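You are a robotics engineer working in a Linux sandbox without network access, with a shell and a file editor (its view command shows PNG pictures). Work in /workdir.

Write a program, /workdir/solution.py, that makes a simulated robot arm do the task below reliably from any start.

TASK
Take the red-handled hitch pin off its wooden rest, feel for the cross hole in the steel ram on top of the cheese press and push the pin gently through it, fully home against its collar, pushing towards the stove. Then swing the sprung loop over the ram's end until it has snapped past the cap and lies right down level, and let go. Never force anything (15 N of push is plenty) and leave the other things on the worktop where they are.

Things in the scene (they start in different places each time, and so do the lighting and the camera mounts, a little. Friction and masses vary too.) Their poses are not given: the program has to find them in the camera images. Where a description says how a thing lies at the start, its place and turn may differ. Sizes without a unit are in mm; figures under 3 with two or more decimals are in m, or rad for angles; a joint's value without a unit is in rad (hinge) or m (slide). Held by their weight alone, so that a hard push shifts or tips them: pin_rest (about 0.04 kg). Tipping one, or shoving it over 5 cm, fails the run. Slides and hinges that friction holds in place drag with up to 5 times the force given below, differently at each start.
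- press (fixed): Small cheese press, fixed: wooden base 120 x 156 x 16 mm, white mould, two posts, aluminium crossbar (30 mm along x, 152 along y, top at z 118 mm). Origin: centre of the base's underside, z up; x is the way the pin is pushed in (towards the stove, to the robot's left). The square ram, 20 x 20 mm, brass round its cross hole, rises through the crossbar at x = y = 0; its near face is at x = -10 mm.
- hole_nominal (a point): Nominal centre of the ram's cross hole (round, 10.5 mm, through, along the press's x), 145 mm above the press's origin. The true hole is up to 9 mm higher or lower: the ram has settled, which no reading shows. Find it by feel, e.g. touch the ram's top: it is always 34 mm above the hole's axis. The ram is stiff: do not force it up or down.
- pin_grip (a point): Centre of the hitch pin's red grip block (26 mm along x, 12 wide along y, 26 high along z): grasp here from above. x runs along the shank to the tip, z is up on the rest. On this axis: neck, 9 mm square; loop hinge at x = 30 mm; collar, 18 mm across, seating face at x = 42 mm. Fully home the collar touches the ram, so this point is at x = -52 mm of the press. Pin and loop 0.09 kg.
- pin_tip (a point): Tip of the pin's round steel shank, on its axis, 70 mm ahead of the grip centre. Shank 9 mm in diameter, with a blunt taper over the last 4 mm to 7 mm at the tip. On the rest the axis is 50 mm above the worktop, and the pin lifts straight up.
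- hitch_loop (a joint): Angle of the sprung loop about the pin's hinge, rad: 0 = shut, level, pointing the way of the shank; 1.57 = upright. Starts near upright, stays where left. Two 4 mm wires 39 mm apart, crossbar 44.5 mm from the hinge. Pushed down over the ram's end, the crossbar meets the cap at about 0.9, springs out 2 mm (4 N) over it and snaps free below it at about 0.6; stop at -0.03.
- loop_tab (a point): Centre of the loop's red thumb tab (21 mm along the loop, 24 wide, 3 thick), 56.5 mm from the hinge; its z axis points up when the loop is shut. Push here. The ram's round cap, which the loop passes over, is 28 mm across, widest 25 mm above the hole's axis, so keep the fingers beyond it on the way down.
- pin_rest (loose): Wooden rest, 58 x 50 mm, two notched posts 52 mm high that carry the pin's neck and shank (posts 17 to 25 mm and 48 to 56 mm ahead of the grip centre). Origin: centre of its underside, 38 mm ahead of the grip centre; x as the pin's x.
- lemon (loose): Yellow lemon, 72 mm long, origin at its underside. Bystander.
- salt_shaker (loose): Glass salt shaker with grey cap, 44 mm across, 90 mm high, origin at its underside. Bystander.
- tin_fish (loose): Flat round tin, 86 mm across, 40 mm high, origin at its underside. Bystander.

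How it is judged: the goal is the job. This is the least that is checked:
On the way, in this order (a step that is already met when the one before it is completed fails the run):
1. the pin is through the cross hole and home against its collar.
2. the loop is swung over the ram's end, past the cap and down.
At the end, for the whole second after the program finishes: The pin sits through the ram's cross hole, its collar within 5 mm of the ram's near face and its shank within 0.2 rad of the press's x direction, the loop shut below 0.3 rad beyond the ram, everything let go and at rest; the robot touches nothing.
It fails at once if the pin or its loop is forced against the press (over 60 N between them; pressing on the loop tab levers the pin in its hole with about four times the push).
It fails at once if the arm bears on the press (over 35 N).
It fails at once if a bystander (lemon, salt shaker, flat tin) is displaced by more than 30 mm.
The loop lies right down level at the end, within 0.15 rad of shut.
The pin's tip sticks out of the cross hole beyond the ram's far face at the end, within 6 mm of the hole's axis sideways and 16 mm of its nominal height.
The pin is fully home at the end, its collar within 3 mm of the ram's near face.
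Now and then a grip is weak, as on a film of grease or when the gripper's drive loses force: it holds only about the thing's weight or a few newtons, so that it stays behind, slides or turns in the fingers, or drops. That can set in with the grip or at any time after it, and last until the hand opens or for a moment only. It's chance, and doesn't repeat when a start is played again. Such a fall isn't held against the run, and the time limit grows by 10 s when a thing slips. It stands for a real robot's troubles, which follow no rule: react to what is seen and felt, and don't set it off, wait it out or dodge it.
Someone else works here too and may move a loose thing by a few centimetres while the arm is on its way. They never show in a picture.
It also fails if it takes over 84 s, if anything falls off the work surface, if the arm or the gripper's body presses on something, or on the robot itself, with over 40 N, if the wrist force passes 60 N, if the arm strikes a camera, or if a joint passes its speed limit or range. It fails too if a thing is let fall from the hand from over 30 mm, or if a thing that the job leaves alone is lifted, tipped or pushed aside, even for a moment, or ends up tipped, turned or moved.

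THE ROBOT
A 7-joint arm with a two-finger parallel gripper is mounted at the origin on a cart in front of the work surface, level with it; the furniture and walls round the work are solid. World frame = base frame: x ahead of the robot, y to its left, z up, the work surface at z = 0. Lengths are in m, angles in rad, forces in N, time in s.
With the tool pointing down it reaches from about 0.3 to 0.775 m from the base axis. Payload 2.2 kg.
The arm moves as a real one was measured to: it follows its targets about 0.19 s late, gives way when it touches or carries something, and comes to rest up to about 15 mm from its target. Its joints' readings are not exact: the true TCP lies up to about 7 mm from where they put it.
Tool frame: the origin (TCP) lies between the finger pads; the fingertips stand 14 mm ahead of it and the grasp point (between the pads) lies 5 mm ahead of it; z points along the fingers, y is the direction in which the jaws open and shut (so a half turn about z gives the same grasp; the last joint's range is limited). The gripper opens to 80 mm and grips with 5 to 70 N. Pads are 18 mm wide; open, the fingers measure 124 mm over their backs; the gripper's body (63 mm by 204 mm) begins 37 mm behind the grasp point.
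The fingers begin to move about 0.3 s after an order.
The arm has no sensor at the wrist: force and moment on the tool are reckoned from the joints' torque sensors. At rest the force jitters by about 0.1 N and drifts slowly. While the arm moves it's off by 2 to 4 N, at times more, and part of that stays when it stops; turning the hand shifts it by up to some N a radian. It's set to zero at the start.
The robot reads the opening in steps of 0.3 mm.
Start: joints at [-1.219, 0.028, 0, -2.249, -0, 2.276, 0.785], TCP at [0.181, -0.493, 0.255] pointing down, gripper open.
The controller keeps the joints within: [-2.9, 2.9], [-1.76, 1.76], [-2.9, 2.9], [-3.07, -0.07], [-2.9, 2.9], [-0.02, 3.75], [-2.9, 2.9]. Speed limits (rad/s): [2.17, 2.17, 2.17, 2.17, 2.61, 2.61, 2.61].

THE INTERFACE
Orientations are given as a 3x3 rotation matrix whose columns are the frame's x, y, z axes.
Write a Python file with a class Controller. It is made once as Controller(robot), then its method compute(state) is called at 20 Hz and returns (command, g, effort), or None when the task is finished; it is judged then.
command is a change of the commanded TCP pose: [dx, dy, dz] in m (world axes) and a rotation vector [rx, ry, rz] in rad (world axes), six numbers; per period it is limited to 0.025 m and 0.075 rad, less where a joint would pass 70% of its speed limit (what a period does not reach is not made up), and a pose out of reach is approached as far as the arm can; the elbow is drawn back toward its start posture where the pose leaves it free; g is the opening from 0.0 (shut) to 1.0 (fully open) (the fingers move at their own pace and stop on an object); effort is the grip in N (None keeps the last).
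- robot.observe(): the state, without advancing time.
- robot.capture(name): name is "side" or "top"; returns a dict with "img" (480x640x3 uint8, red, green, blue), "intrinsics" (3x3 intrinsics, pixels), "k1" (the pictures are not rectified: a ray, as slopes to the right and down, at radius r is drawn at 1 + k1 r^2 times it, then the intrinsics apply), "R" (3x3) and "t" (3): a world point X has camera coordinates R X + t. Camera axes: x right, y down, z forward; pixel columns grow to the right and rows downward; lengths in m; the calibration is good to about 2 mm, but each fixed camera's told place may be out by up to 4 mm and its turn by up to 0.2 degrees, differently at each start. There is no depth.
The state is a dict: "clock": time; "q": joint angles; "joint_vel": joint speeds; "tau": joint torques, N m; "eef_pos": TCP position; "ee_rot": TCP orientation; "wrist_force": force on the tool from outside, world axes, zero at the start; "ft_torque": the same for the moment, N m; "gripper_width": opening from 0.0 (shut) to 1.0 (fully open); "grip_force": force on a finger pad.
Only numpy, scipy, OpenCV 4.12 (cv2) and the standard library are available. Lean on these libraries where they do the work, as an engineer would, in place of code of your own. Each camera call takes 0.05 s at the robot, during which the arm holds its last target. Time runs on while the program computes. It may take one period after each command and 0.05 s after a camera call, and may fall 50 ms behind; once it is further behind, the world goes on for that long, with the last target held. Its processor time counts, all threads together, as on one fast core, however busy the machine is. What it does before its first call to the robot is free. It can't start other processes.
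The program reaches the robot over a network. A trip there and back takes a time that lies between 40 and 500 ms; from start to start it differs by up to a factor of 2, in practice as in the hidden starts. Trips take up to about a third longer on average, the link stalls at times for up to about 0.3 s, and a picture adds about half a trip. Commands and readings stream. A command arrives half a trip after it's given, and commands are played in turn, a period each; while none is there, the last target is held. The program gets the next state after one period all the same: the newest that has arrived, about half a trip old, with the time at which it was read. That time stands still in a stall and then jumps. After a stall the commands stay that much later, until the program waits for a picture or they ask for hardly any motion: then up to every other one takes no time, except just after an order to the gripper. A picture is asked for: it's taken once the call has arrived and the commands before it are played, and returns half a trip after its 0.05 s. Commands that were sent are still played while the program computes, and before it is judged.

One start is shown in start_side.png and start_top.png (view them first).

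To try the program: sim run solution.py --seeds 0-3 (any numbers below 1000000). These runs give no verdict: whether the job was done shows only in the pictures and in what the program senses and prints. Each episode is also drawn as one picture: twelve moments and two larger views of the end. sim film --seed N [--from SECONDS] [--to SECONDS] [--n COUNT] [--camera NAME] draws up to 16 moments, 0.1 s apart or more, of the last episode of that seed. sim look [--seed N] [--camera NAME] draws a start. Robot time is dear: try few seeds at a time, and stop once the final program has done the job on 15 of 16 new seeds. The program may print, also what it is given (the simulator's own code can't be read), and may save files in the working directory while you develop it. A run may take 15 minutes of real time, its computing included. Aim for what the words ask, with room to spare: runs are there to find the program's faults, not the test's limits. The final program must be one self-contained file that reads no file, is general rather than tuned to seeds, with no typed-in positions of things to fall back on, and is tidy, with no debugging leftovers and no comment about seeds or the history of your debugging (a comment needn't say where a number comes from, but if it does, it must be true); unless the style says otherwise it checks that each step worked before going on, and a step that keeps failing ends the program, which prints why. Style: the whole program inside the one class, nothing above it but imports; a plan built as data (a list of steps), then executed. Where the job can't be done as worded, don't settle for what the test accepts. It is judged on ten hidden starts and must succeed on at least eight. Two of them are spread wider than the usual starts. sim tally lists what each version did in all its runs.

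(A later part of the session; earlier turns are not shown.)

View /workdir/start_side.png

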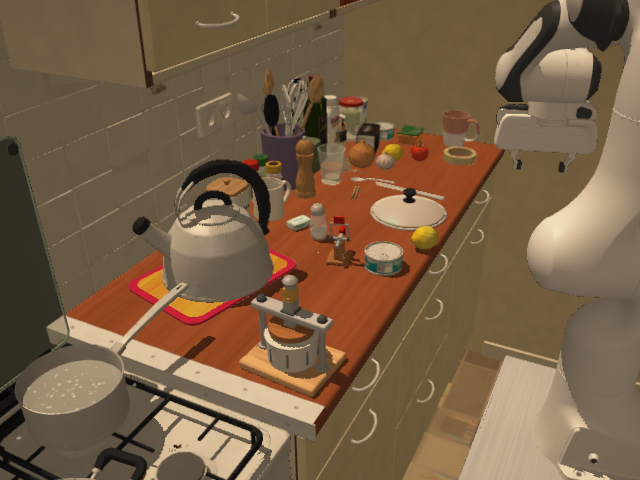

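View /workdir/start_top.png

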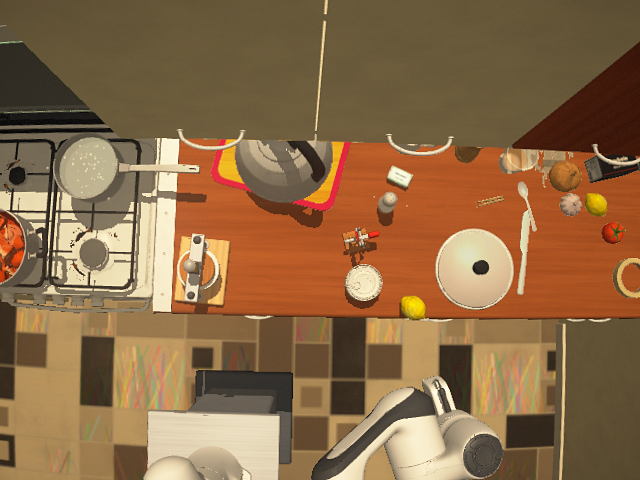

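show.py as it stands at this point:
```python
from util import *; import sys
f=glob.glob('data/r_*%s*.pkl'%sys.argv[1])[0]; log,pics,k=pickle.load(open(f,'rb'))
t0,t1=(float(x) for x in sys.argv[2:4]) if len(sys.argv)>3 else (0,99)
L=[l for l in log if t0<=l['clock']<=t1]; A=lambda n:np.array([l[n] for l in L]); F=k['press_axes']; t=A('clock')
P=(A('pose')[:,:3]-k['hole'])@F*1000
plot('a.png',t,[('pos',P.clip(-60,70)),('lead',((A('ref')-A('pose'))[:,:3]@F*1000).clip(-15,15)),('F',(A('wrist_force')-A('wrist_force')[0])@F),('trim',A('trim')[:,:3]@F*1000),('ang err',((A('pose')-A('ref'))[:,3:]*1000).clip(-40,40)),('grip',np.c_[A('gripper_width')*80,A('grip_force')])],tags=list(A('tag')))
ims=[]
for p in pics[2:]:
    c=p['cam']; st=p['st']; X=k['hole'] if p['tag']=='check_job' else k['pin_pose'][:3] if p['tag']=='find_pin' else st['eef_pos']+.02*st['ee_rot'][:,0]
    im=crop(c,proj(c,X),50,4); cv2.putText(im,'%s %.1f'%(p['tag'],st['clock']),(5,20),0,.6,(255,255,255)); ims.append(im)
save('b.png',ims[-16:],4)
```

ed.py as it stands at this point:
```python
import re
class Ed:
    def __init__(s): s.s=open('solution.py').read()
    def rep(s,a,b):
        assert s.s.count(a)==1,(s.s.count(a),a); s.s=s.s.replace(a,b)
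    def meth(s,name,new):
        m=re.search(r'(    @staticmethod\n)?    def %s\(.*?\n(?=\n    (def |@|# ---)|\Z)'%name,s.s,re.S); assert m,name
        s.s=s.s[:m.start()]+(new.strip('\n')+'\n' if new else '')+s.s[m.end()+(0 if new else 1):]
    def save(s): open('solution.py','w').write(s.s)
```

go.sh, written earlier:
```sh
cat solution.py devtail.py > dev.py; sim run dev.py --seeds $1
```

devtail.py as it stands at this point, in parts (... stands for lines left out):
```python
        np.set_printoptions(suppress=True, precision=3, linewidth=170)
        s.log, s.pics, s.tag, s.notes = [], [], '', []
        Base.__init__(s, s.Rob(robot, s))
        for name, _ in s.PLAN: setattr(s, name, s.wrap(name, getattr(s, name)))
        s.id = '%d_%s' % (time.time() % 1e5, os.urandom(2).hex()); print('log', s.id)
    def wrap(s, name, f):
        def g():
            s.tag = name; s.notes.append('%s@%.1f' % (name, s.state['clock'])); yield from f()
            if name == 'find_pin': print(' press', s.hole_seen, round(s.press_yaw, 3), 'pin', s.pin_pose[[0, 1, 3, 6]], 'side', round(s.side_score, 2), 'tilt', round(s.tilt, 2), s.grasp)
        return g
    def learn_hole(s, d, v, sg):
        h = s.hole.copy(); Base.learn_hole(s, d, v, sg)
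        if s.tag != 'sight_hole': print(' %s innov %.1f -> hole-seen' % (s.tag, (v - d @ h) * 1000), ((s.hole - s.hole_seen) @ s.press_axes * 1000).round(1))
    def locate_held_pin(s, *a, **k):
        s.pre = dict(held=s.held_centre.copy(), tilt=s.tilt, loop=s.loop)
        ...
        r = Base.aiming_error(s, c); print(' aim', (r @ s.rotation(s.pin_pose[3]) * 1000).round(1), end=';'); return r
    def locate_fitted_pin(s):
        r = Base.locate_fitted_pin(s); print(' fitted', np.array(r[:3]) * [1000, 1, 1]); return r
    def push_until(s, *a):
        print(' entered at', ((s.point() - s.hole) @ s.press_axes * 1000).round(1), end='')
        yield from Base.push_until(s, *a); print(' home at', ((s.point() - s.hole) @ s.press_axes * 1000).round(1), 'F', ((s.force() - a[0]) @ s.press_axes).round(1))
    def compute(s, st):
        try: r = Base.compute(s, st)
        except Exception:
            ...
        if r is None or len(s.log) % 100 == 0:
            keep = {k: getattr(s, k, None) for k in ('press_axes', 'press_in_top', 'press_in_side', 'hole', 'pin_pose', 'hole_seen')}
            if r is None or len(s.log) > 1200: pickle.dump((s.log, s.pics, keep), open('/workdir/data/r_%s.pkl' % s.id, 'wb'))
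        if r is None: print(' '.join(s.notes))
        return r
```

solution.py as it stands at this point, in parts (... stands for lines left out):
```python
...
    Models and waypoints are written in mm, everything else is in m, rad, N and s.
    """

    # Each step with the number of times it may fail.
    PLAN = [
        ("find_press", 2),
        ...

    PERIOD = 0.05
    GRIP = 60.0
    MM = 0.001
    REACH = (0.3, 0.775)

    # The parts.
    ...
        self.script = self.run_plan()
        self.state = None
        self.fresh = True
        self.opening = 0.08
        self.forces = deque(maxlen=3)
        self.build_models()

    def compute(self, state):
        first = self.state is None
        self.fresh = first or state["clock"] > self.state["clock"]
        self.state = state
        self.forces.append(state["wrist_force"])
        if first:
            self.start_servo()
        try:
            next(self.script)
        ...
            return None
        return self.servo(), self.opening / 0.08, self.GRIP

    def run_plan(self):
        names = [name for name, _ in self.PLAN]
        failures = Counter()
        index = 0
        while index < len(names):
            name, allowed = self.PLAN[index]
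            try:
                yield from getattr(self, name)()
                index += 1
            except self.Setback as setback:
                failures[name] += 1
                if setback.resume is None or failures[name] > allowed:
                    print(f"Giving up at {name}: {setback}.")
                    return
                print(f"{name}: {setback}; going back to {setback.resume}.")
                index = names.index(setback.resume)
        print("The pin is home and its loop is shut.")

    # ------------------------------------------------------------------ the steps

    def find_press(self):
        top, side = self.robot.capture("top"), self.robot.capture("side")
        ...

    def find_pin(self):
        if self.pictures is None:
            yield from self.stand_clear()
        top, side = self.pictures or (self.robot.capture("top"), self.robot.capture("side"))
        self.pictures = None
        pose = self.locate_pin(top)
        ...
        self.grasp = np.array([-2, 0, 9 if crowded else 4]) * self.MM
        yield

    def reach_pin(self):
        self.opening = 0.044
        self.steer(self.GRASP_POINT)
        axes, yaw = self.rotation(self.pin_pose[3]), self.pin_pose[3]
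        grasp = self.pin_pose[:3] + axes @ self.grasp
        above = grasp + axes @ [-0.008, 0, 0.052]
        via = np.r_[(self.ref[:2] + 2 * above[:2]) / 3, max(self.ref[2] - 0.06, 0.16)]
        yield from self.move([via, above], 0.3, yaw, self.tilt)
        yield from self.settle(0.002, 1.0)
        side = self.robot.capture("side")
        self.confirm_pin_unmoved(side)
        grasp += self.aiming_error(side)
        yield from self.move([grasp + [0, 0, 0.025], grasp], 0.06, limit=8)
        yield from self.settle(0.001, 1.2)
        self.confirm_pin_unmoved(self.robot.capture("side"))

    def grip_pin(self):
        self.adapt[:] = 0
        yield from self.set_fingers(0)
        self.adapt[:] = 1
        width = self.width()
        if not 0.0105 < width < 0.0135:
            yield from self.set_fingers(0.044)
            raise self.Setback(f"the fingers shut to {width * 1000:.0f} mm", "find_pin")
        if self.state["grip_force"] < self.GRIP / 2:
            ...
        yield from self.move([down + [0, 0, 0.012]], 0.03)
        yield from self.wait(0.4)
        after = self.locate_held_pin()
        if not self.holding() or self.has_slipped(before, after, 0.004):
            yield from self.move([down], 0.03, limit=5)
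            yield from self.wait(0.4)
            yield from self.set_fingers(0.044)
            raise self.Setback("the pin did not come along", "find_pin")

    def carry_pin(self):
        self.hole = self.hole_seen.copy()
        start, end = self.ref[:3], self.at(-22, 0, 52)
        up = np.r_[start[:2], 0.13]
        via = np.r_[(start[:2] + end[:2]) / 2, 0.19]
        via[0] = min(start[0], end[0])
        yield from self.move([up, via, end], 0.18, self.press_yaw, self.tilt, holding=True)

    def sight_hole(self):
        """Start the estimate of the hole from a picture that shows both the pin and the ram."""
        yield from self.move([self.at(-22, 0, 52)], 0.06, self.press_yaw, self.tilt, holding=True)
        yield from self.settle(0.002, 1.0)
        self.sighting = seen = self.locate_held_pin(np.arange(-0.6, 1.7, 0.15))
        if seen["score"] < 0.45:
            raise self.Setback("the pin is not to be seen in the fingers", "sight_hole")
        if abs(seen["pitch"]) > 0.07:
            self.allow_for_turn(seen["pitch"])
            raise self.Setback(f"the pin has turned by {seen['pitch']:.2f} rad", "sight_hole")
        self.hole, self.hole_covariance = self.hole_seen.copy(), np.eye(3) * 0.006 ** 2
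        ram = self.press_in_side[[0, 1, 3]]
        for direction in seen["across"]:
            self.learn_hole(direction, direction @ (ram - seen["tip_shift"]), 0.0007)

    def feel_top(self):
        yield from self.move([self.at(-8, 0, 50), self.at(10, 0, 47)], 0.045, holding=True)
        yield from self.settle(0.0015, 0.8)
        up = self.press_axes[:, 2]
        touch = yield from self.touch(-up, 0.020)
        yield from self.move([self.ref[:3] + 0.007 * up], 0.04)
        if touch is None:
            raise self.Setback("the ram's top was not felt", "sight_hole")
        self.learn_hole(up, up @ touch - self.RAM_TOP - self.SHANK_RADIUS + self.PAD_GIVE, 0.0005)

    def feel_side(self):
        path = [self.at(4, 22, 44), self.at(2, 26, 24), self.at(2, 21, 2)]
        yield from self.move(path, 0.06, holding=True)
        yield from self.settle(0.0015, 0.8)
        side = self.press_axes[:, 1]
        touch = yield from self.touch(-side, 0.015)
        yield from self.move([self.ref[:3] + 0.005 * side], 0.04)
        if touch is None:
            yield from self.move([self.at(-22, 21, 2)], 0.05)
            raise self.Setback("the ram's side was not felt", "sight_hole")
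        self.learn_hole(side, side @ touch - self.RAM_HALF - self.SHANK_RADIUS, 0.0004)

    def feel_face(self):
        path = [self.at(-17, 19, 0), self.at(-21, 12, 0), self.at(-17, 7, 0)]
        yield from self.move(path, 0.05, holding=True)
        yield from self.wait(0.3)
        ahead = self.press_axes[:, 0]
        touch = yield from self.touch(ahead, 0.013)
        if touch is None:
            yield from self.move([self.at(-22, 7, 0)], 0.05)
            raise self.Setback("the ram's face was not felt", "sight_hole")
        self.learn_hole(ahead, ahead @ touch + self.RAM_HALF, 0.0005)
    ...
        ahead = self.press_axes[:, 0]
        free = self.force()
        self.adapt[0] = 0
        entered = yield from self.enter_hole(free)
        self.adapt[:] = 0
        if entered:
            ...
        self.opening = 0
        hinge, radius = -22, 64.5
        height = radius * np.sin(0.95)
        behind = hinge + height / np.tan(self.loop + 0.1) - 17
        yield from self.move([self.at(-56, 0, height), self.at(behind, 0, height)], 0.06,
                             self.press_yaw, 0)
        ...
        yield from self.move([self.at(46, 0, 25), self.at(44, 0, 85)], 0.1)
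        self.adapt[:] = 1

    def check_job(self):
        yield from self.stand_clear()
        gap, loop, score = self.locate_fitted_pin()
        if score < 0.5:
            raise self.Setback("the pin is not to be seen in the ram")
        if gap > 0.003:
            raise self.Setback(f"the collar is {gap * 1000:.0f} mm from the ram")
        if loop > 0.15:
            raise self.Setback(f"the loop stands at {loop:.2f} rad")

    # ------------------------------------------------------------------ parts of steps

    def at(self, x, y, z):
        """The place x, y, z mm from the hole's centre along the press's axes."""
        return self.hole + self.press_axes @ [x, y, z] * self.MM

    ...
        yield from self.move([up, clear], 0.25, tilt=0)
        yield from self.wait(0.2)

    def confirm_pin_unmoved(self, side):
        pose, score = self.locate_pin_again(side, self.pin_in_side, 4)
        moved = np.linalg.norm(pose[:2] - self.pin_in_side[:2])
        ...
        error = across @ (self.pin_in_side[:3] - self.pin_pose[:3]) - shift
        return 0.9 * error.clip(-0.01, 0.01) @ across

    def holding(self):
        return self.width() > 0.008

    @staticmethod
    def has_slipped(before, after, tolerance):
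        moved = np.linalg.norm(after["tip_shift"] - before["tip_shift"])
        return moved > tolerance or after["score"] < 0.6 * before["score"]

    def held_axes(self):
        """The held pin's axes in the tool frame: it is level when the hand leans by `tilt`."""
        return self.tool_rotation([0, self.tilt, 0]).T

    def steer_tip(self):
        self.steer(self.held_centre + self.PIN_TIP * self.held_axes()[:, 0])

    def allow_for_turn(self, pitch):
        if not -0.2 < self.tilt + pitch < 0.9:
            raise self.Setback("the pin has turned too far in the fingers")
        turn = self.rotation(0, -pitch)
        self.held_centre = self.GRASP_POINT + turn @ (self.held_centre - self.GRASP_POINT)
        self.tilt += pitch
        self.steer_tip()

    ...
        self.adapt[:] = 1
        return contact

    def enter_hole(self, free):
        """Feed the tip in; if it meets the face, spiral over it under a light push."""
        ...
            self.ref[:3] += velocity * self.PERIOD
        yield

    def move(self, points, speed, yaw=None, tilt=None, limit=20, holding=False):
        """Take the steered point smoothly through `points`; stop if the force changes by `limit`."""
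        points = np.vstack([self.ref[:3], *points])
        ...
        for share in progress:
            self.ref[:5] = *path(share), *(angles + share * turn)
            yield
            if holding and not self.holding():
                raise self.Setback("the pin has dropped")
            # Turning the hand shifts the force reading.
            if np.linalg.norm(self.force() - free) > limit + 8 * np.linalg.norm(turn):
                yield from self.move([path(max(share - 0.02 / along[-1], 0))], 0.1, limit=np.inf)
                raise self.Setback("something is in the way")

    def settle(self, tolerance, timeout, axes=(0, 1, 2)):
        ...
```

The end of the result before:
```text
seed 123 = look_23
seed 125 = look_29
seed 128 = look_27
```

```bash
cd /workdir; sh go.sh 123; sh go.sh 102; sim tally | tail -2
```

```text
seed 123: ran (43.61 s, 0.71 s of it while the program computed)
  peaks (forces smoothed over 0.04 s; joint_speed as a share of its limit): {'wrist_N': 16.79, 'joint_speed': 0.47}
  printed:
    log 15029_418b
     again [-2.6 -8.4] 0.77; press [0.528 0.03  0.139] 1.346 pin [ 0.599 -0.202  1.887  1.271] side 0.77 tilt 0.05 [-0.002  0.     0.004]
     again [0. 0.] 0.77; fingers [0.4 2.3] 1.38; aim [-2.5  2.1  3.6]; again [ 0.2 -0.1] 0.81; test_grip held [0.7 4.3] pitch 0.000 loop 1.28 score 0.75
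     test_grip held [1.5 6.1] pitch -0.006 loop 1.28 score 0.81
     sight_hole held [2.7 4.1] pitch 0.017 loop 1.28 score 0.84
     feel_top innov -1.2 -> hole-seen [-3.4 -3.6  4.1]
     feel_side innov 0.8 -> hole-seen [-2.9 -2.8  4.2]
     feel_face innov 0.9 -> hole-seen [-2.2 -2.8  4.3]
     entered at [-3.7  0.4  0.2] home at [18.4  0.  -0.3] F [-9.5  1.7  0.2]
     fitted [ 0.265 -0.017  0.911]
    The pin is home and its loop is shut.
    find_press@0.0 find_pin@0.8 reach_pin@0.8 grip_pin@7.3 test_grip@8.3 carry_pin@9.6 sight_hole@11.6 feel_top@12.7 feel_side@16.8 feel_face@20.8 push_home@24.5 let_go@30.3 shut_loop@31.9 check_job@40.4
seed 123 drawn, picture: /workdir/pics/film_20_123.png
1 run
seed 102: ran (44.86 s, 0.65 s of it while the program computed)
  peaks (forces smoothed over 0.04 s; joint_speed as a share of its limit): {'wrist_N': 8.96, 'joint_speed': 0.46}
  printed:
    log 15070_6748
     again [ -2.3 -10.9] 0.79; press [0.518 0.07  0.149] 1.425 pin [ 0.528 -0.165  2.606  1.352] side 0.79 tilt 0.05 [-0.002  0.     0.004]
     again [-0.2  0.4] 0.78; fingers [1.8 0.1] 1.17; aim [-0.6  2.2  2.8]; again [0.1 0.3] 0.79; test_grip held [2.2 1.4] pitch 0.000 loop 1.36 score 0.85
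     test_grip held [1.7 0.9] pitch 0.000 loop 1.36 score 0.86
     sight_hole held [ 4.7 14.4] pitch 0.182 loop 1.36 score 0.53
    sight_hole: the pin has turned by 0.18 rad; going back to sight_hole.
     sight_hole held [2.5 4.8] pitch 0.019 loop 1.36 score 0.83
     feel_top innov -0.8 -> hole-seen [-4.1 -2.5  4.7]
     feel_side innov 0.4 -> hole-seen [-3.9 -2.1  4.7]
     feel_face innov 0.9 -> hole-seen [-3.2 -2.1  4.8]
     entered at [-3.8  0.2 -0.1] home at [18.6  0.1 -0.3] F [-9.8  1.   1.5]
     fitted [ 0.606 -0.031  0.884]
    The pin is home and its loop is shut.
    find_press@0.0 find_pin@0.8 reach_pin@0.8 grip_pin@7.2 test_grip@8.2 carry_pin@9.5 sight_hole@11.6 sight_hole@12.4 feel_top@13.9 feel_side@17.7 feel_face@21.6 push_home@24.8 let_go@30.9 shut_loop@32.5 check_job@41.6
seed 102 drawn, picture: /workdir/pics/film_21_102.png
1 run
version 5, dev.py: 2 runs, on seeds 102,123; peak wrist force 17 N, highest fall 1 mm, largest shift of a thing to be left alone 4 mm
The program as it stands hasn't run.
```

```bash
cd /workdir; python3 show.py 6748 3 20; cp a.png c.png; cp b.png d.png; python3 show.py 418b 2 14; python3 -c "
import cv2,numpy as np
a,c=cv2.imread('a.png'),cv2.imread('c.png'); cv2.imwrite('a.png',np.vstack([a[230:690],a[1150:],c[230:690],c[1150:]]))
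cv2.imwrite('b.png',np.vstack([cv2.imread('b.png'),cv2.imread('d.png')]))"
```

View /workdir/a.png

View /workdir/b.png

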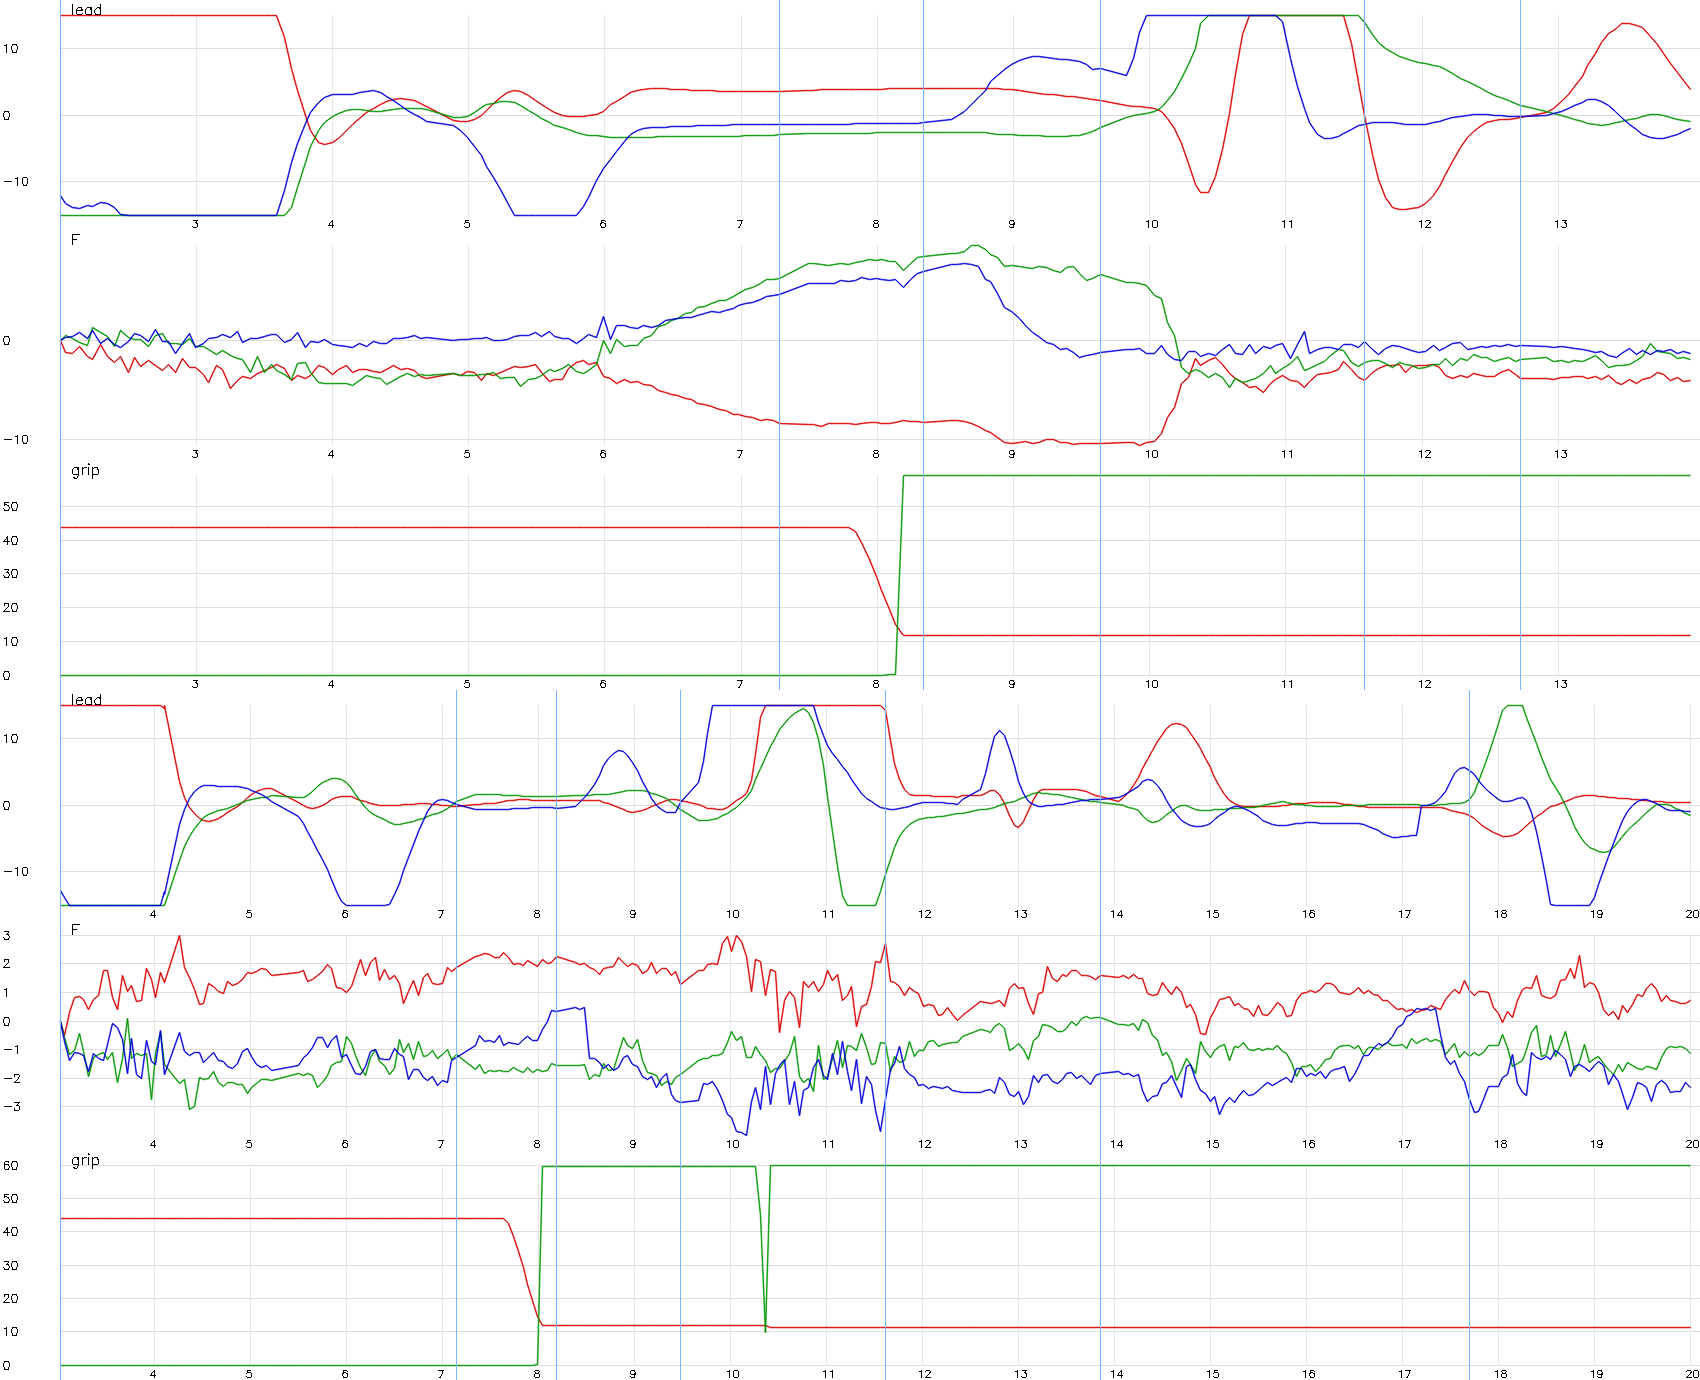

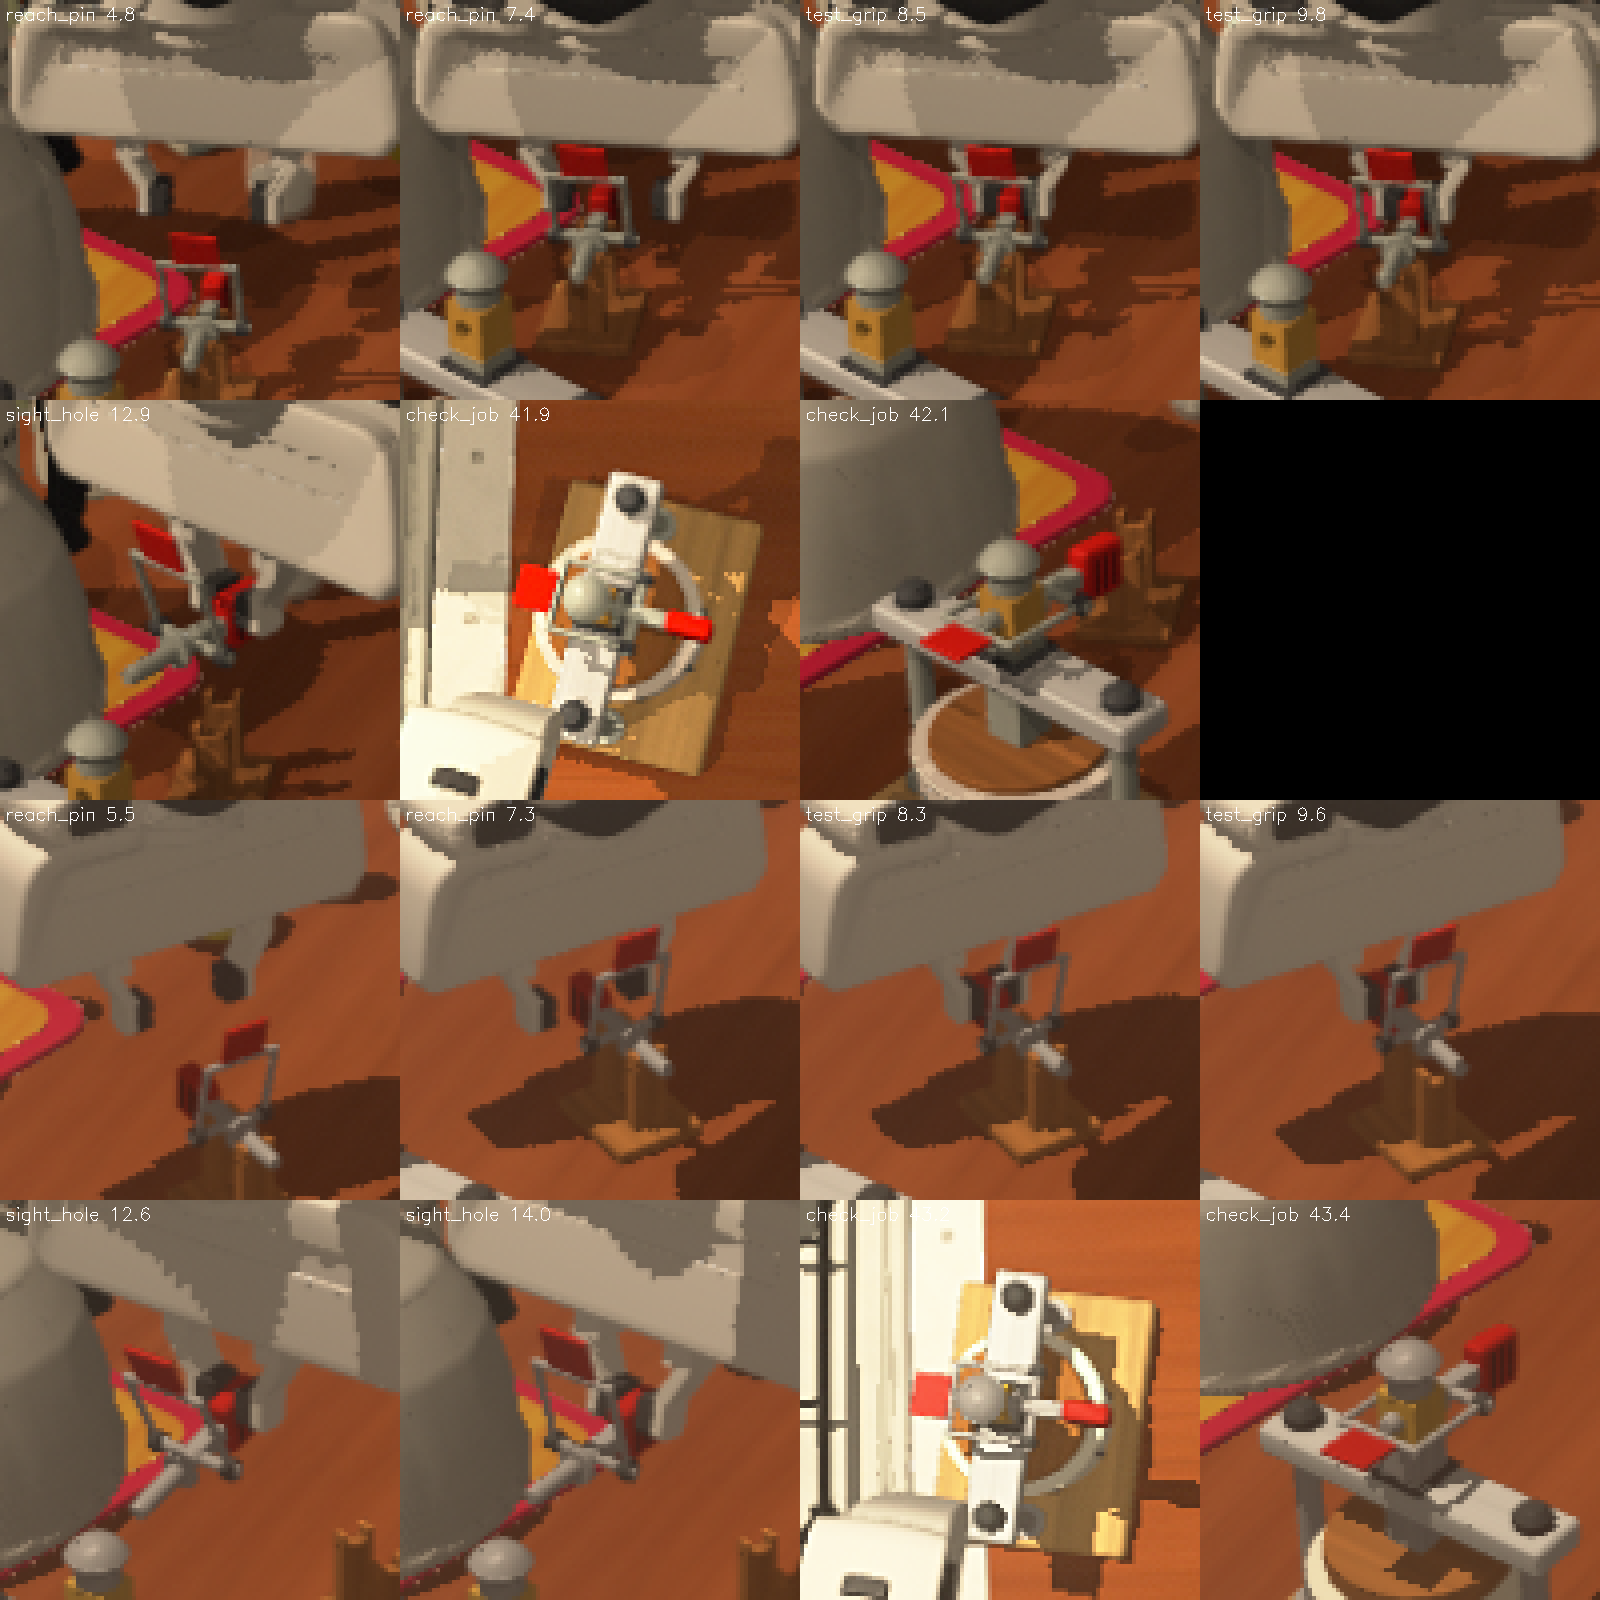

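```bash
cd /workdir; python3 - <<'E'
from ed import Ed
e=Ed()
a=e.s.index("    # Each step with"); b=e.s.index("    PERIOD =")
e.s=e.s[:a]+'''    PLAN = ["find_press", "find_pin", "reach_pin", "grip_pin", "test_grip", "carry_pin",
            "sight_hole", "feel_top", "feel_side", "feel_face", "enter_hole", "push_home",
            "let_go", "shut_loop", "check_job"]
    # Steps taken only after a setback, each with the step of the plan that follows it.
    REPAIRS = {"regrip_in_hole": "push_home", "return_to_loop": "shut_loop"}
    RETRIES = 3

'''+e.s[b:]
e.meth('run_plan','''
    def run_plan(self):
        steps, failures = deque(self.PLAN), Counter()
        while steps:
            step = steps.popleft()
            try:
                yield from getattr(self, step)()
            except self.Setback as setback:
                failures[step] += 1
                resume = setback.resume
                if resume is None or failures[step] > self.RETRIES:
                    print(f"Giving up at {step}: {setback}.")
                    return
                print(f"{step}: {setback}; going on with {resume}.")
                self.adapt[:] = 1
                steps = deque(self.PLAN[self.PLAN.index(self.REPAIRS.get(resume, resume)):])
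                if resume in self.REPAIRS:
                    steps.appendleft(resume)
        print("The pin is home and its loop is shut.")
''')
e.rep('''        self.forces.append(state["wrist_force"])
''','''        self.forces.append(state["wrist_force"])
        self.grip_faltered |= state["grip_force"] < self.GRIP / 2
''')
e.rep('''        self.opening = 0.08
''','''        self.opening = 0.08
        self.grip_faltered = False
''')
e.rep('''            yield from self.stand_clear()
        top, side = self.pictures or''','''            yield from self.stand_clear()
        top, side = self.pictures or''')
e.meth('reach_pin','''
    def reach_pin(self):
        self.opening = self.OPEN
        self.steer(self.GRASP_POINT)
        axes, yaw = self.rotation(self.pin_pose[3]), self.pin_pose[3]
        grasp = self.pin_pose[:3] + axes @ self.grasp
        above = grasp + axes @ [-0.008, 0, 0.052] - [0.015, 0, 0]
        via = np.r_[(self.ref[:2] + 2 * above[:2]) / 3, max(self.ref[2] - 0.06, 0.16)]
        yield from self.move([via, above], 0.3, yaw, self.tilt)
        yield from self.settle(0.002, 1.0)
        side = self.robot.capture("side")
        self.confirm_pin_unmoved(side)
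        grasp += self.aiming_error(side)
        yield from self.lower_hand([grasp + [0, 0, 0.028], grasp])
        yield from self.settle(0.001, 1.0)
        self.confirm_pin_unmoved(self.robot.capture("side"))
''')
e.rep('''    def confirm_pin_unmoved(''','''    def lower_hand(self, points):
        """Go down through the points; give way if the hand's body brushes something at its side."""
        free, given = self.force(), np.zeros(3)
        for _ in self.move(points, 0.05, limit=15, resume="find_pin"):
            push = (self.force() - free) * [1, 1, 0]
            brushing = np.linalg.norm(push) > 3.5
            given += brushing * 0.004 * push * self.PERIOD
            self.adapt[:] = not brushing
            self.ref[:3] += given
            self.opening = min(self.OPEN + 2 * np.linalg.norm(given), 0.08)
            yield
        for _ in self.wait(1.5):
            push = (self.force() - free) * [1, 1, 0]
            if np.linalg.norm(push) < 3:
                break
            self.adapt[:] = 0
            yield from self.creep(0.002 * push)
        self.adapt[:] = 1

    def confirm_pin_unmoved(''')
e.s=e.s.replace("self.set_fingers(0.044)","self.set_fingers(self.OPEN)")
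e.rep("    MM = 0.001\n","    OPEN = 0.044\n    MM = 0.001\n")
e.rep('''        if not self.holding() or self.has_slipped(before, after, 0.004):
            yield from self.move([down], 0.03, limit=5)
''','''        slid = np.linalg.norm(after["tip_shift"] - before["tip_shift"])
        if self.state["grip_force"] < self.GRIP / 2 or not self.holding() or slid > 0.005:
            yield from self.move([down], 0.03)
''')
e.meth('has_slipped','')
e.meth('carry_pin','''
    def carry_pin(self):
        self.hole = self.hole_seen.copy()
        start, end = self.ref[:3], self.at(-22, 0, 52)
        up = np.array([start[0] - 0.015, start[1], 0.14])
        via = np.array([min(up[0], end[0]), (up[1] + end[1]) / 2, 0.19])
        yield from self.move([up, via, end], 0.18, self.press_yaw, self.tilt)
''')
e.meth('sight_hole','''
    def sight_hole(self):
        """Start the estimate of the hole from a picture that shows both the pin and the ram."""
        x, y, z = (self.point() - self.hole) @ self.press_axes / self.MM
        if x > -18 and z < 48:
            self.adapt[:] = 0
            yield from self.move([self.at(-24, y, z)], 0.05)
            self.adapt[:] = 1
        yield from self.move([self.at(-22, 0, 52)], 0.08, self.press_yaw, self.tilt)
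        yield from self.settle(0.002, 1.0)
        self.grip_faltered = False
        self.sighting = seen = self.locate_held_pin(np.arange(-0.6, 1.7, 0.1))
        self.check_grip()
        if seen["score"] < 0.4:
            raise self.Setback("the pin is not to be seen in the fingers", "sight_hole")
        if abs(seen["pitch"]) > 0.06:
            self.allow_for_turn(seen["pitch"])
            raise self.Setback(f"the pin has turned by {seen['pitch']:.2f} rad", "sight_hole")
        self.hole, self.hole_covariance = self.hole_seen.copy(), np.eye(3) * 0.006 ** 2
        ram = self.press_in_side[[0, 1, 3]]
        for direction in seen["across"]:
            self.learn_hole(direction, direction @ (ram - seen["tip_shift"]), 0.0007)
''')
e.meth('feel_top','''
    def feel_top(self):
        yield from self.move_pin([(-8, 0, 50), (10, 0, 47)], 0.05)
        yield from self.settle(0.0015, 0.6)
        up = self.press_axes[:, 2]
        height = yield from self.touch(-up, 0.018, "top")
        self.learn_hole(up, -height - self.RAM_TOP - self.SHANK_RADIUS + self.PAD_GIVE, 0.0005)
''')
e.meth('feel_side','''
    def feel_side(self):
        yield from self.move_pin([(10, 2, 45), (4, 22, 44), (2, 26, 24), (2, 21, 2)], 0.065)
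        yield from self.settle(0.0015, 0.6)
        left = self.press_axes[:, 1]
        side = yield from self.touch(-left, 0.013, "side")
        self.learn_hole(left, -side - self.RAM_HALF - self.SHANK_RADIUS, 0.0004)
''')
e.meth('feel_face','''
    def feel_face(self):
        yield from self.move_pin([(0, 19, 1), (-17, 19, 0), (-21, 12, 0), (-17, 7, 0)], 0.05)
        yield from self.wait(0.3)
        ahead = self.press_axes[:, 0]
        face = yield from self.touch(ahead, 0.013, "face")
        self.learn_hole(ahead, face + self.RAM_HALF, 0.0005)
''')
e.meth('enter_hole','')
e.meth('push_until','')
e.meth('push_home','''
    def enter_hole(self):
        """Feed the tip in; if it meets the face, spiral over that under a light push."""
        yield from self.move_pin([(-15, 6, 0), (-15, 0, 0), (-13, 0, 0)], 0.03)
        yield from self.settle(0.0006, 1.5, axes=(1, 2))
        ahead = self.press_axes[:, 0]
        self.free_force = self.force()
        self.adapt[0] = 0
        along, turn = -13.0, 0.0
        while self.depth() < -0.005:
            self.check_grip()
            if turn > 5 * np.pi:
                raise self.Setback("the hole was not found", "sight_hole")
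            push, lead = (self.free_force - self.force()) @ ahead, self.lead() @ ahead
            pressing = push > 3 or lead > 0.011
            if self.fresh and not pressing:
                along += 10 * self.PERIOD
            if self.fresh and (pressing or turn > 0) and self.depth() < -0.0082:
                turn += 3 * self.PERIOD
            radius = 0.9 * np.sqrt(turn)
            self.ref[:3] = self.at(along, radius * np.cos(turn), radius * np.sin(turn))
            yield

    def push_home(self):
        """The pin is home when it bears a firm push at the right depth."""
        ahead = self.press_axes[:, 0]
        self.adapt[:] = 0
        while ((self.free_force - self.force()) @ ahead < 8 and self.lead() @ ahead < 0.025
               and self.depth() < self.TIP_AT_HOME + 0.006):
            yield from self.creep(ahead * 0.018)
        yield from self.wait(0.3)
        short = self.TIP_AT_HOME - self.depth()
        yield from self.move([self.ref[:3] - ahead * max(self.lead() @ ahead - 0.002, 0)], 0.05)
        if short > 0.002:
            raise self.Setback(f"the pin stopped {short / self.MM:.0f} mm short", "sight_hole")
        if short < -0.004 or not self.holding():
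            raise self.Setback("the pin slid in the fingers", "regrip_in_hole")

    def regrip_in_hole(self):
        """Take a fresh grip on a pin that is deep enough in the hole to stay there."""
        seen = self.locate_held_pin()
        ahead = self.press_axes[:, 0]
        along = seen["across"] @ ahead
        slid = along @ seen["across"] @ (seen["tip_shift"] - self.sighting["tip_shift"])
        slid /= along @ along
        if seen["score"] < 0.3 or self.depth() + slid < 0.008:
            raise self.Setback("the pin is not in the hole", "sight_hole")
        yield from self.set_fingers(0.024)
        yield from self.move([self.ref[:3] + ahead * slid], 0.04)
        yield from self.settle(0.001, 0.8)
        yield from self.set_fingers(0)
        self.hole += ahead * min(self.depth() - self.TIP_AT_HOME, 0) * 0
''')
e.meth('check_job','''
    def check_job(self):
        yield from self.stand_clear()
        gap, self.loop, score = self.locate_fitted_pin()
        if score < 0.4:
            raise self.Setback("the pin is not to be seen in the ram")
        if gap > 0.003:
            raise self.Setback(f"the collar is {gap / self.MM:.0f} mm from the ram")
        if self.loop > 0.1:
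            raise self.Setback(f"the loop stands at {self.loop:.2f} rad", "return_to_loop")

    def return_to_loop(self):
        yield from self.move([self.at(-56, 0, 100), self.at(-56, 0, 60)], 0.2)
''')
e.rep('''        self.hole += ahead * min(self.depth() - self.TIP_AT_HOME, 0) * 0
''','')
e.rep('''        behind = hinge + height / np.tan(self.loop + 0.1) - 17''','''        behind = hinge + height / np.tan(max(self.loop, 1.2) + 0.1) - 19''')
e.meth('holding','''
    def holding(self):
        return self.width() > 0.008

    def check_grip(self):
        if not self.holding():
            raise self.Setback("the pin has dropped", "find_pin")
        if self.grip_faltered:
            raise self.Setback("the grip faltered", "sight_hole")

    def depth(self):
        """How far the steered point is past the ram's centre."""
        return (self.point() - self.hole) @ self.press_axes[:, 0]

    def move_pin(self, waypoints, speed):
        """Take the pin's tip through waypoints round the hole, watching the grip."""
        path = [self.at(*waypoint) for waypoint in waypoints]
        for _ in self.move(path, speed, limit=10, resume="sight_hole"):
            self.check_grip()
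            yield
''')
e.meth('touch','''
    def touch(self, direction, travel, name):
        """Creep until the ram holds the pin up; return how far along the direction its tip is."""
        start, free = self.ref[:3].copy(), self.force()
        self.adapt[:3] = 1 - np.abs(direction @ self.press_axes)
        contact = None
        while contact is None and (self.ref[:3] - start) @ direction < travel + 0.005:
            yield from self.creep(direction * 0.009)
            if self.grip_faltered:
                break
            push = (free - self.force()) @ direction
            if push > 4.5 or (push > 2.2 and self.lead() @ direction > 0.0045):
                place = self.point() @ direction
                yield from self.wait(0.25)
                if self.point() @ direction - place < 0.0012 and self.lead() @ direction > 0.0025:
                    contact = place
        self.ref[:3] -= direction * (self.lead() @ direction)
        yield from self.wait(0.15)
        self.adapt[:] = 1
        if contact is None or self.grip_faltered:
            yield from self.move([start], 0.05)
            self.check_grip()
            raise self.Setback(f"the ram's {name} was not felt", "sight_hole")
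        return contact
''')
e.rep("limit=20, holding=False):","limit=20, resume=None):")
e.rep('''            if holding and not self.holding():
                raise self.Setback("the pin has dropped")
''','')
e.rep('raise self.Setback("something is in the way")','raise self.Setback("something is in the way", resume)')
e.rep("self.tilt + pitch < 0.9","self.tilt + pitch < 1.05")
e.save()
s=open('devtail.py').read()
s=s.replace("for name, _ in s.PLAN:","for name in s.PLAN + list(s.REPAIRS):")
a=s.index("    def push_until"); b=s.index("    def compute")
s=s[:a]+s[b:]
s=s.replace("            if name == 'find_pin'","            if name in ('enter_hole', 'push_home'): print(' ' + name, ((s.point() - s.hole) @ s.press_axes * 1000).round(1), end='')\n            if name == 'find_pin'")
s=s.replace("print(' %s innov %.1f -> hole-seen' % (s.tag, (v - d @ h) * 1000), ((s.hole - s.hole_seen) @ s.press_axes * 1000).round(1))","print(' %s innov %.1f' % (s.tag, (v - d @ h) * 1000), end=';')")
s=s.replace("if r is None: print(' '.join(s.notes))","if r is None: print(' '.join(n[:6]+n[n.index('@'):] for n in s.notes))")
open('devtail.py','w').write(s)
E
sh go.sh 200-207 | grep -v drawn
```

```text
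seed 200: ran (42.23 s, 0.73 s of it while the program computed)
  peaks (forces smoothed over 0.04 s; joint_speed as a share of its limit): {'wrist_N': 10.57, 'joint_speed': 0.5}
  printed:
    log 15277_5805
     again [-1.3 11.6] 0.77; press [0.579 0.02  0.148] 1.342 pin [ 0.578 -0.263  1.54   1.45 ] side 0.77 tilt 0.15 [-0.002  0.     0.004]
     again [ 0.1 -0.1] 0.77; fingers [-1.5  8.4] 1.54; aim [-1.4 -1.3  3.4]; again [-0.4  0.6] 0.79; test_grip held [-1.   9.2] pitch 0.000 loop 1.45 score 0.82
     test_grip held [-1.3  8.2] pitch -0.004 loop 1.45 score 0.81
     sight_hole held [1.1 8.9] pitch 0.002 loop 1.45 score 0.91
     feel_top innov -2.7; feel_side innov 2.1; feel_face innov 1.0; enter_hole [-4.7  0.2  0.8] push_home [18.2  0.  -0.1] fitted [ 0.717 -0.087  0.893]
    The pin is home and its loop is shut.
    find_p@0.0 find_p@0.7 reach_@0.8 grip_p@6.3 test_g@7.3 carry_@8.6 sight_@10.7 feel_t@11.8 feel_s@15.6 feel_f@19.0 enter_@22.7 push_h@24.9 let_go@28.4 shut_l@30.0 check_@38.9
seed 201: ran (43.58 s, 0.78 s of it while the program computed)
  peaks (forces smoothed over 0.04 s; joint_speed as a share of its limit): {'wrist_N': 9.05, 'joint_speed': 0.47}
  printed:
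    log 15277_5301
     again [2.3 2.2] 0.75; press [0.568 0.019 0.15 ] 1.632 pin [ 0.522 -0.467  1.59   1.212] side 0.75 tilt 0.0 [-0.002  0.     0.009]
     again [-0.2  0.4] 0.77; fingers [-6.5  6.1] 1.03; aim [-3.6  3.5  4.6]; again [-0.2  0.2] 0.77; test_grip held [-6.   6.7] pitch 0.000 loop 1.21 score 0.78
     test_grip held [-6.2  5.9] pitch -0.005 loop 1.21 score 0.79
     sight_hole held [-3.4  5.8] pitch -0.017 loop 1.21 score 0.89
     feel_top innov -1.5; feel_side innov 1.0; feel_face innov 1.9; enter_hole [-4.9  0.1 -0.1] push_home [18.2  0.  -0.4] fitted [ 6.376 -0.057  0.89 ]
    Giving up at check_job: the collar is 6 mm from the ram.
    find_p@0.0 find_p@0.8 reach_@0.8 grip_p@6.2 test_g@7.4 carry_@8.7 sight_@12.0 feel_t@13.0 feel_s@16.6 feel_f@20.3 enter_@24.2 push_h@26.4 let_go@29.3 shut_l@30.8 check_@40.4
seed 202: ran (40.58 s, 0.75 s of it while the program computed)
  peaks (forces smoothed over 0.04 s; joint_speed as a share of its limit): {'wrist_N': 9.14, 'joint_speed': 0.46}
  printed:
    log 15277_795e
     again [-3.6  4.1] 0.83; press [0.551 0.03  0.142] 1.698 pin [ 0.582 -0.215  1.293  1.302] side 0.83 tilt 0.05 [-0.002  0.     0.004]
     again [-0.1  0.2] 0.82; fingers [-1.5  5.6] 1.62; aim [-2.5  0.4  2.8]; again [-0.1  0.8] 0.84; test_grip held [-1.4  6.2] pitch 0.000 loop 1.31 score 0.84
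     test_grip held [-1.7  5.3] pitch -0.005 loop 1.31 score 0.84
     sight_hole held [-0.8  6.5] pitch -0.001 loop 1.31 score 0.88
     feel_top innov -2.4; feel_side innov 1.3; feel_face innov 1.7; enter_hole [-5.  -0.  -0.5] push_home [18.2 -0.1  0. ] fitted [ 0.364 -0.05   0.9  ]
    The pin is home and its loop is shut.
    find_p@0.0 find_p@0.8 reach_@0.8 grip_p@6.1 test_g@7.1 carry_@8.4 sight_@10.4 feel_t@10.7 feel_s@14.4 feel_f@17.9 enter_@21.4 push_h@23.6 let_go@26.8 shut_l@28.4 check_@37.4
seed 203: ran (58.44 s, 0.82 s of it while the program computed)
  peaks (forces smoothed over 0.04 s; joint_speed as a share of its limit): {'wrist_N': 11.59, 'joint_speed': 0.48}
  printed:
    log 15277_6c8f
     again [-2.4 -8.8] 0.79; press [0.548 0.045 0.143] 1.376 pin [ 0.602 -0.211  1.985  1.439] side 0.79 tilt 0.14 [-0.002  0.     0.004]
     again [-0.2  0.5] 0.8; fingers [3.9 4.5] 1.36; aim [-3.1 -1.   5.5]; again [-0.2  1. ] 0.79; test_grip held [3.6 5.3] pitch 0.000 loop 1.42 score 0.79
     test_grip held [3.7 6.2] pitch -0.002 loop 1.42 score 0.83
     sight_hole held [6.4 5.6] pitch 0.008 loop 1.42 score 0.84
     feel_top innov -2.0; feel_side innov 1.9;feel_face: the ram's face was not felt; going on with sight_hole.
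     sight_hole held [6.7 5.3] pitch 0.008 loop 1.42 score 0.85
     feel_top innov -1.7; feel_side innov 1.6; feel_face innov 0.3; enter_hole [-4.9  0.9  0.2] push_home [18.   0.4 -0.3] fitted [ 0.865 -0.059  0.891]
    The pin is home and its loop is shut.
    find_p@0.0 find_p@0.7 reach_@0.8 grip_p@7.8 test_g@8.8 carry_@10.0 sight_@12.1 feel_t@13.1 feel_s@16.7 feel_f@20.4 sight_@24.3 feel_t@26.6 feel_s@30.7 feel_f@34.3 enter_@37.8 push_h@40.9 let_go@44.1 shut_l@45.7 check_@55.2
seed 204: ran (43.22 s, 0.78 s of it while the program computed)
  peaks (forces smoothed over 0.04 s; joint_speed as a share of its limit): {'wrist_N': 9.59, 'joint_speed': 0.49}
  printed:
    log 15316_f264
     again [-7.4  4.4] 0.84; press [0.546 0.065 0.137] 1.372 pin [ 0.471 -0.237  2.277  1.267] side 0.84 tilt 0.05 [-0.002  0.     0.004]
     again [-0.1  0.2] 0.83; fingers [2.5 6.1] 1.37; aim [-1.4  0.5  2.7]; again [ 0.  -0.1] 0.84; test_grip held [1.7 6.8] pitch 0.000 loop 1.28 score 0.79
     test_grip held [1.2 6.1] pitch 0.001 loop 1.28 score 0.80
     sight_hole held [2.  7.2] pitch 0.016 loop 1.28 score 0.89
     feel_top innov -1.3; feel_side innov 1.3; feel_face innov 2.2; enter_hole [-4.8  0.1  0.5] push_home [18.5 -0.3 -0.2] fitted [ 1.79  -0.061  0.881]
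    The pin is home and its loop is shut.
    find_p@0.0 find_p@0.8 reach_@0.8 grip_p@7.6 test_g@8.7 carry_@10.0 sight_@12.7 feel_t@13.2 feel_s@17.1 feel_f@20.7 enter_@24.1 push_h@26.3 let_go@29.5 shut_l@31.1 check_@39.9
seed 205: ran (42.16 s, 0.85 s of it while the program computed)
  peaks (forces smoothed over 0.04 s; joint_speed as a share of its limit): {'wrist_N': 9.85, 'joint_speed': 0.49}
  printed:
    log 15321_71c2
     again [1.3 7.4] 0.82; press [0.569 0.055 0.144] 1.348 pin [ 0.51  -0.284  1.541  1.448] side 0.82 tilt 0.0 [-0.002  0.     0.009]
     again [ 0.  -0.1] 0.81; fingers [-3.8  7.4] 1.6; aim [-2.6  0.6  4.1]; again [-0.2  0.6] 0.81; test_grip held [-2.1  8.2] pitch 0.000 loop 1.45 score 0.85
     test_grip held [-2.5  7.5] pitch -0.008 loop 1.45 score 0.87
     sight_hole held [0.1 9.6] pitch 0.015 loop 1.45 score 0.92
     feel_top innov -3.4; feel_side innov 3.3; feel_face innov 2.8; enter_hole [-4.9  0.3  0.1] push_home [18.7 -0.1 -0.7] fitted [ 0.988 -0.081  0.867]
    The pin is home and its loop is shut.
    find_p@0.0 find_p@0.8 reach_@0.8 grip_p@6.4 test_g@7.4 carry_@8.7 sight_@11.2 feel_t@11.7 feel_s@15.9 feel_f@19.2 enter_@22.6 push_h@24.9 let_go@28.1 shut_l@29.6 check_@38.8
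seed 206: ran (41.79 s, 0.73 s of it while the program computed)
  peaks (forces smoothed over 0.04 s; joint_speed as a share of its limit): {'wrist_N': 10.29, 'joint_speed': 0.42}
  printed:
    log 15324_d1e5
     again [ 3.3 -3.3] 0.81; press [0.487 0.047 0.153] 1.444 pin [ 0.509 -0.213  1.75   1.242] side 0.81 tilt 0.05 [-0.002  0.     0.004]
     again [-0.1  0.3] 0.8; fingers [0.9 0.7] 1.05; aim [-0.6 -1.8  1.8]; again [0.  0.2] 0.82; test_grip held [1.3 1.2] pitch 0.000 loop 1.27 score 0.75
     test_grip held [0.8 0.6] pitch -0.000 loop 1.27 score 0.77
     sight_hole held [2.9 2. ] pitch 0.031 loop 1.27 score 0.85
     feel_top innov -2.0; feel_side innov 0.9; feel_face innov 2.0; enter_hole [-4.7  0.5  0.1] push_home [18.5  0.2 -0.1] fitted [ 0.643 -0.03   0.871]
    The pin is home and its loop is shut.
    find_p@0.0 find_p@0.8 reach_@0.8 grip_p@6.5 test_g@7.5 carry_@8.8 sight_@10.8 feel_t@11.8 feel_s@15.7 feel_f@19.6 enter_@23.1 push_h@25.7 let_go@28.9 shut_l@30.5 check_@38.8
seed 207: ran (43.11 s, 0.67 s of it while the program computed)
  peaks (forces smoothed over 0.04 s; joint_speed as a share of its limit): {'wrist_N': 9.69, 'joint_speed': 0.42}
  printed:
    log 15337_d5a6
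     again [3.6 5.6] 0.61; press [ 0.498 -0.014  0.152] 1.625 pin [ 0.599 -0.198  2.092  1.355] side 0.61 tilt 0.05 [-0.002  0.     0.004]
     again [-0.1  0.1] 0.6; fingers [-4.3  6.7] 1.13; aim [-2.3  1.3  4.3]; again [-0.7  1.2] 0.6; test_grip held [-4.2  5.6] pitch 0.000 loop 1.33 score 0.74
     test_grip held [-3.5  6.5] pitch -0.020 loop 1.33 score 0.74
     sight_hole held [-0.5  5.6] pitch -0.012 loop 1.33 score 0.86
     feel_top innov 0.5; feel_side innov -0.1; feel_face innov 1.4; enter_hole [-5.   0.1 -0.3] push_home [18.1 -0.3  0. ] fitted [10.128 -0.024  0.896]
    Giving up at check_job: the collar is 10 mm from the ram.
    find_p@0.0 find_p@0.7 reach_@0.7 grip_p@7.3 test_g@8.4 carry_@9.7 sight_@11.5 feel_t@12.6 feel_s@16.2 feel_f@19.9 enter_@23.5 push_h@25.7 let_go@28.9 shut_l@30.5 check_@40.1
8 run
```

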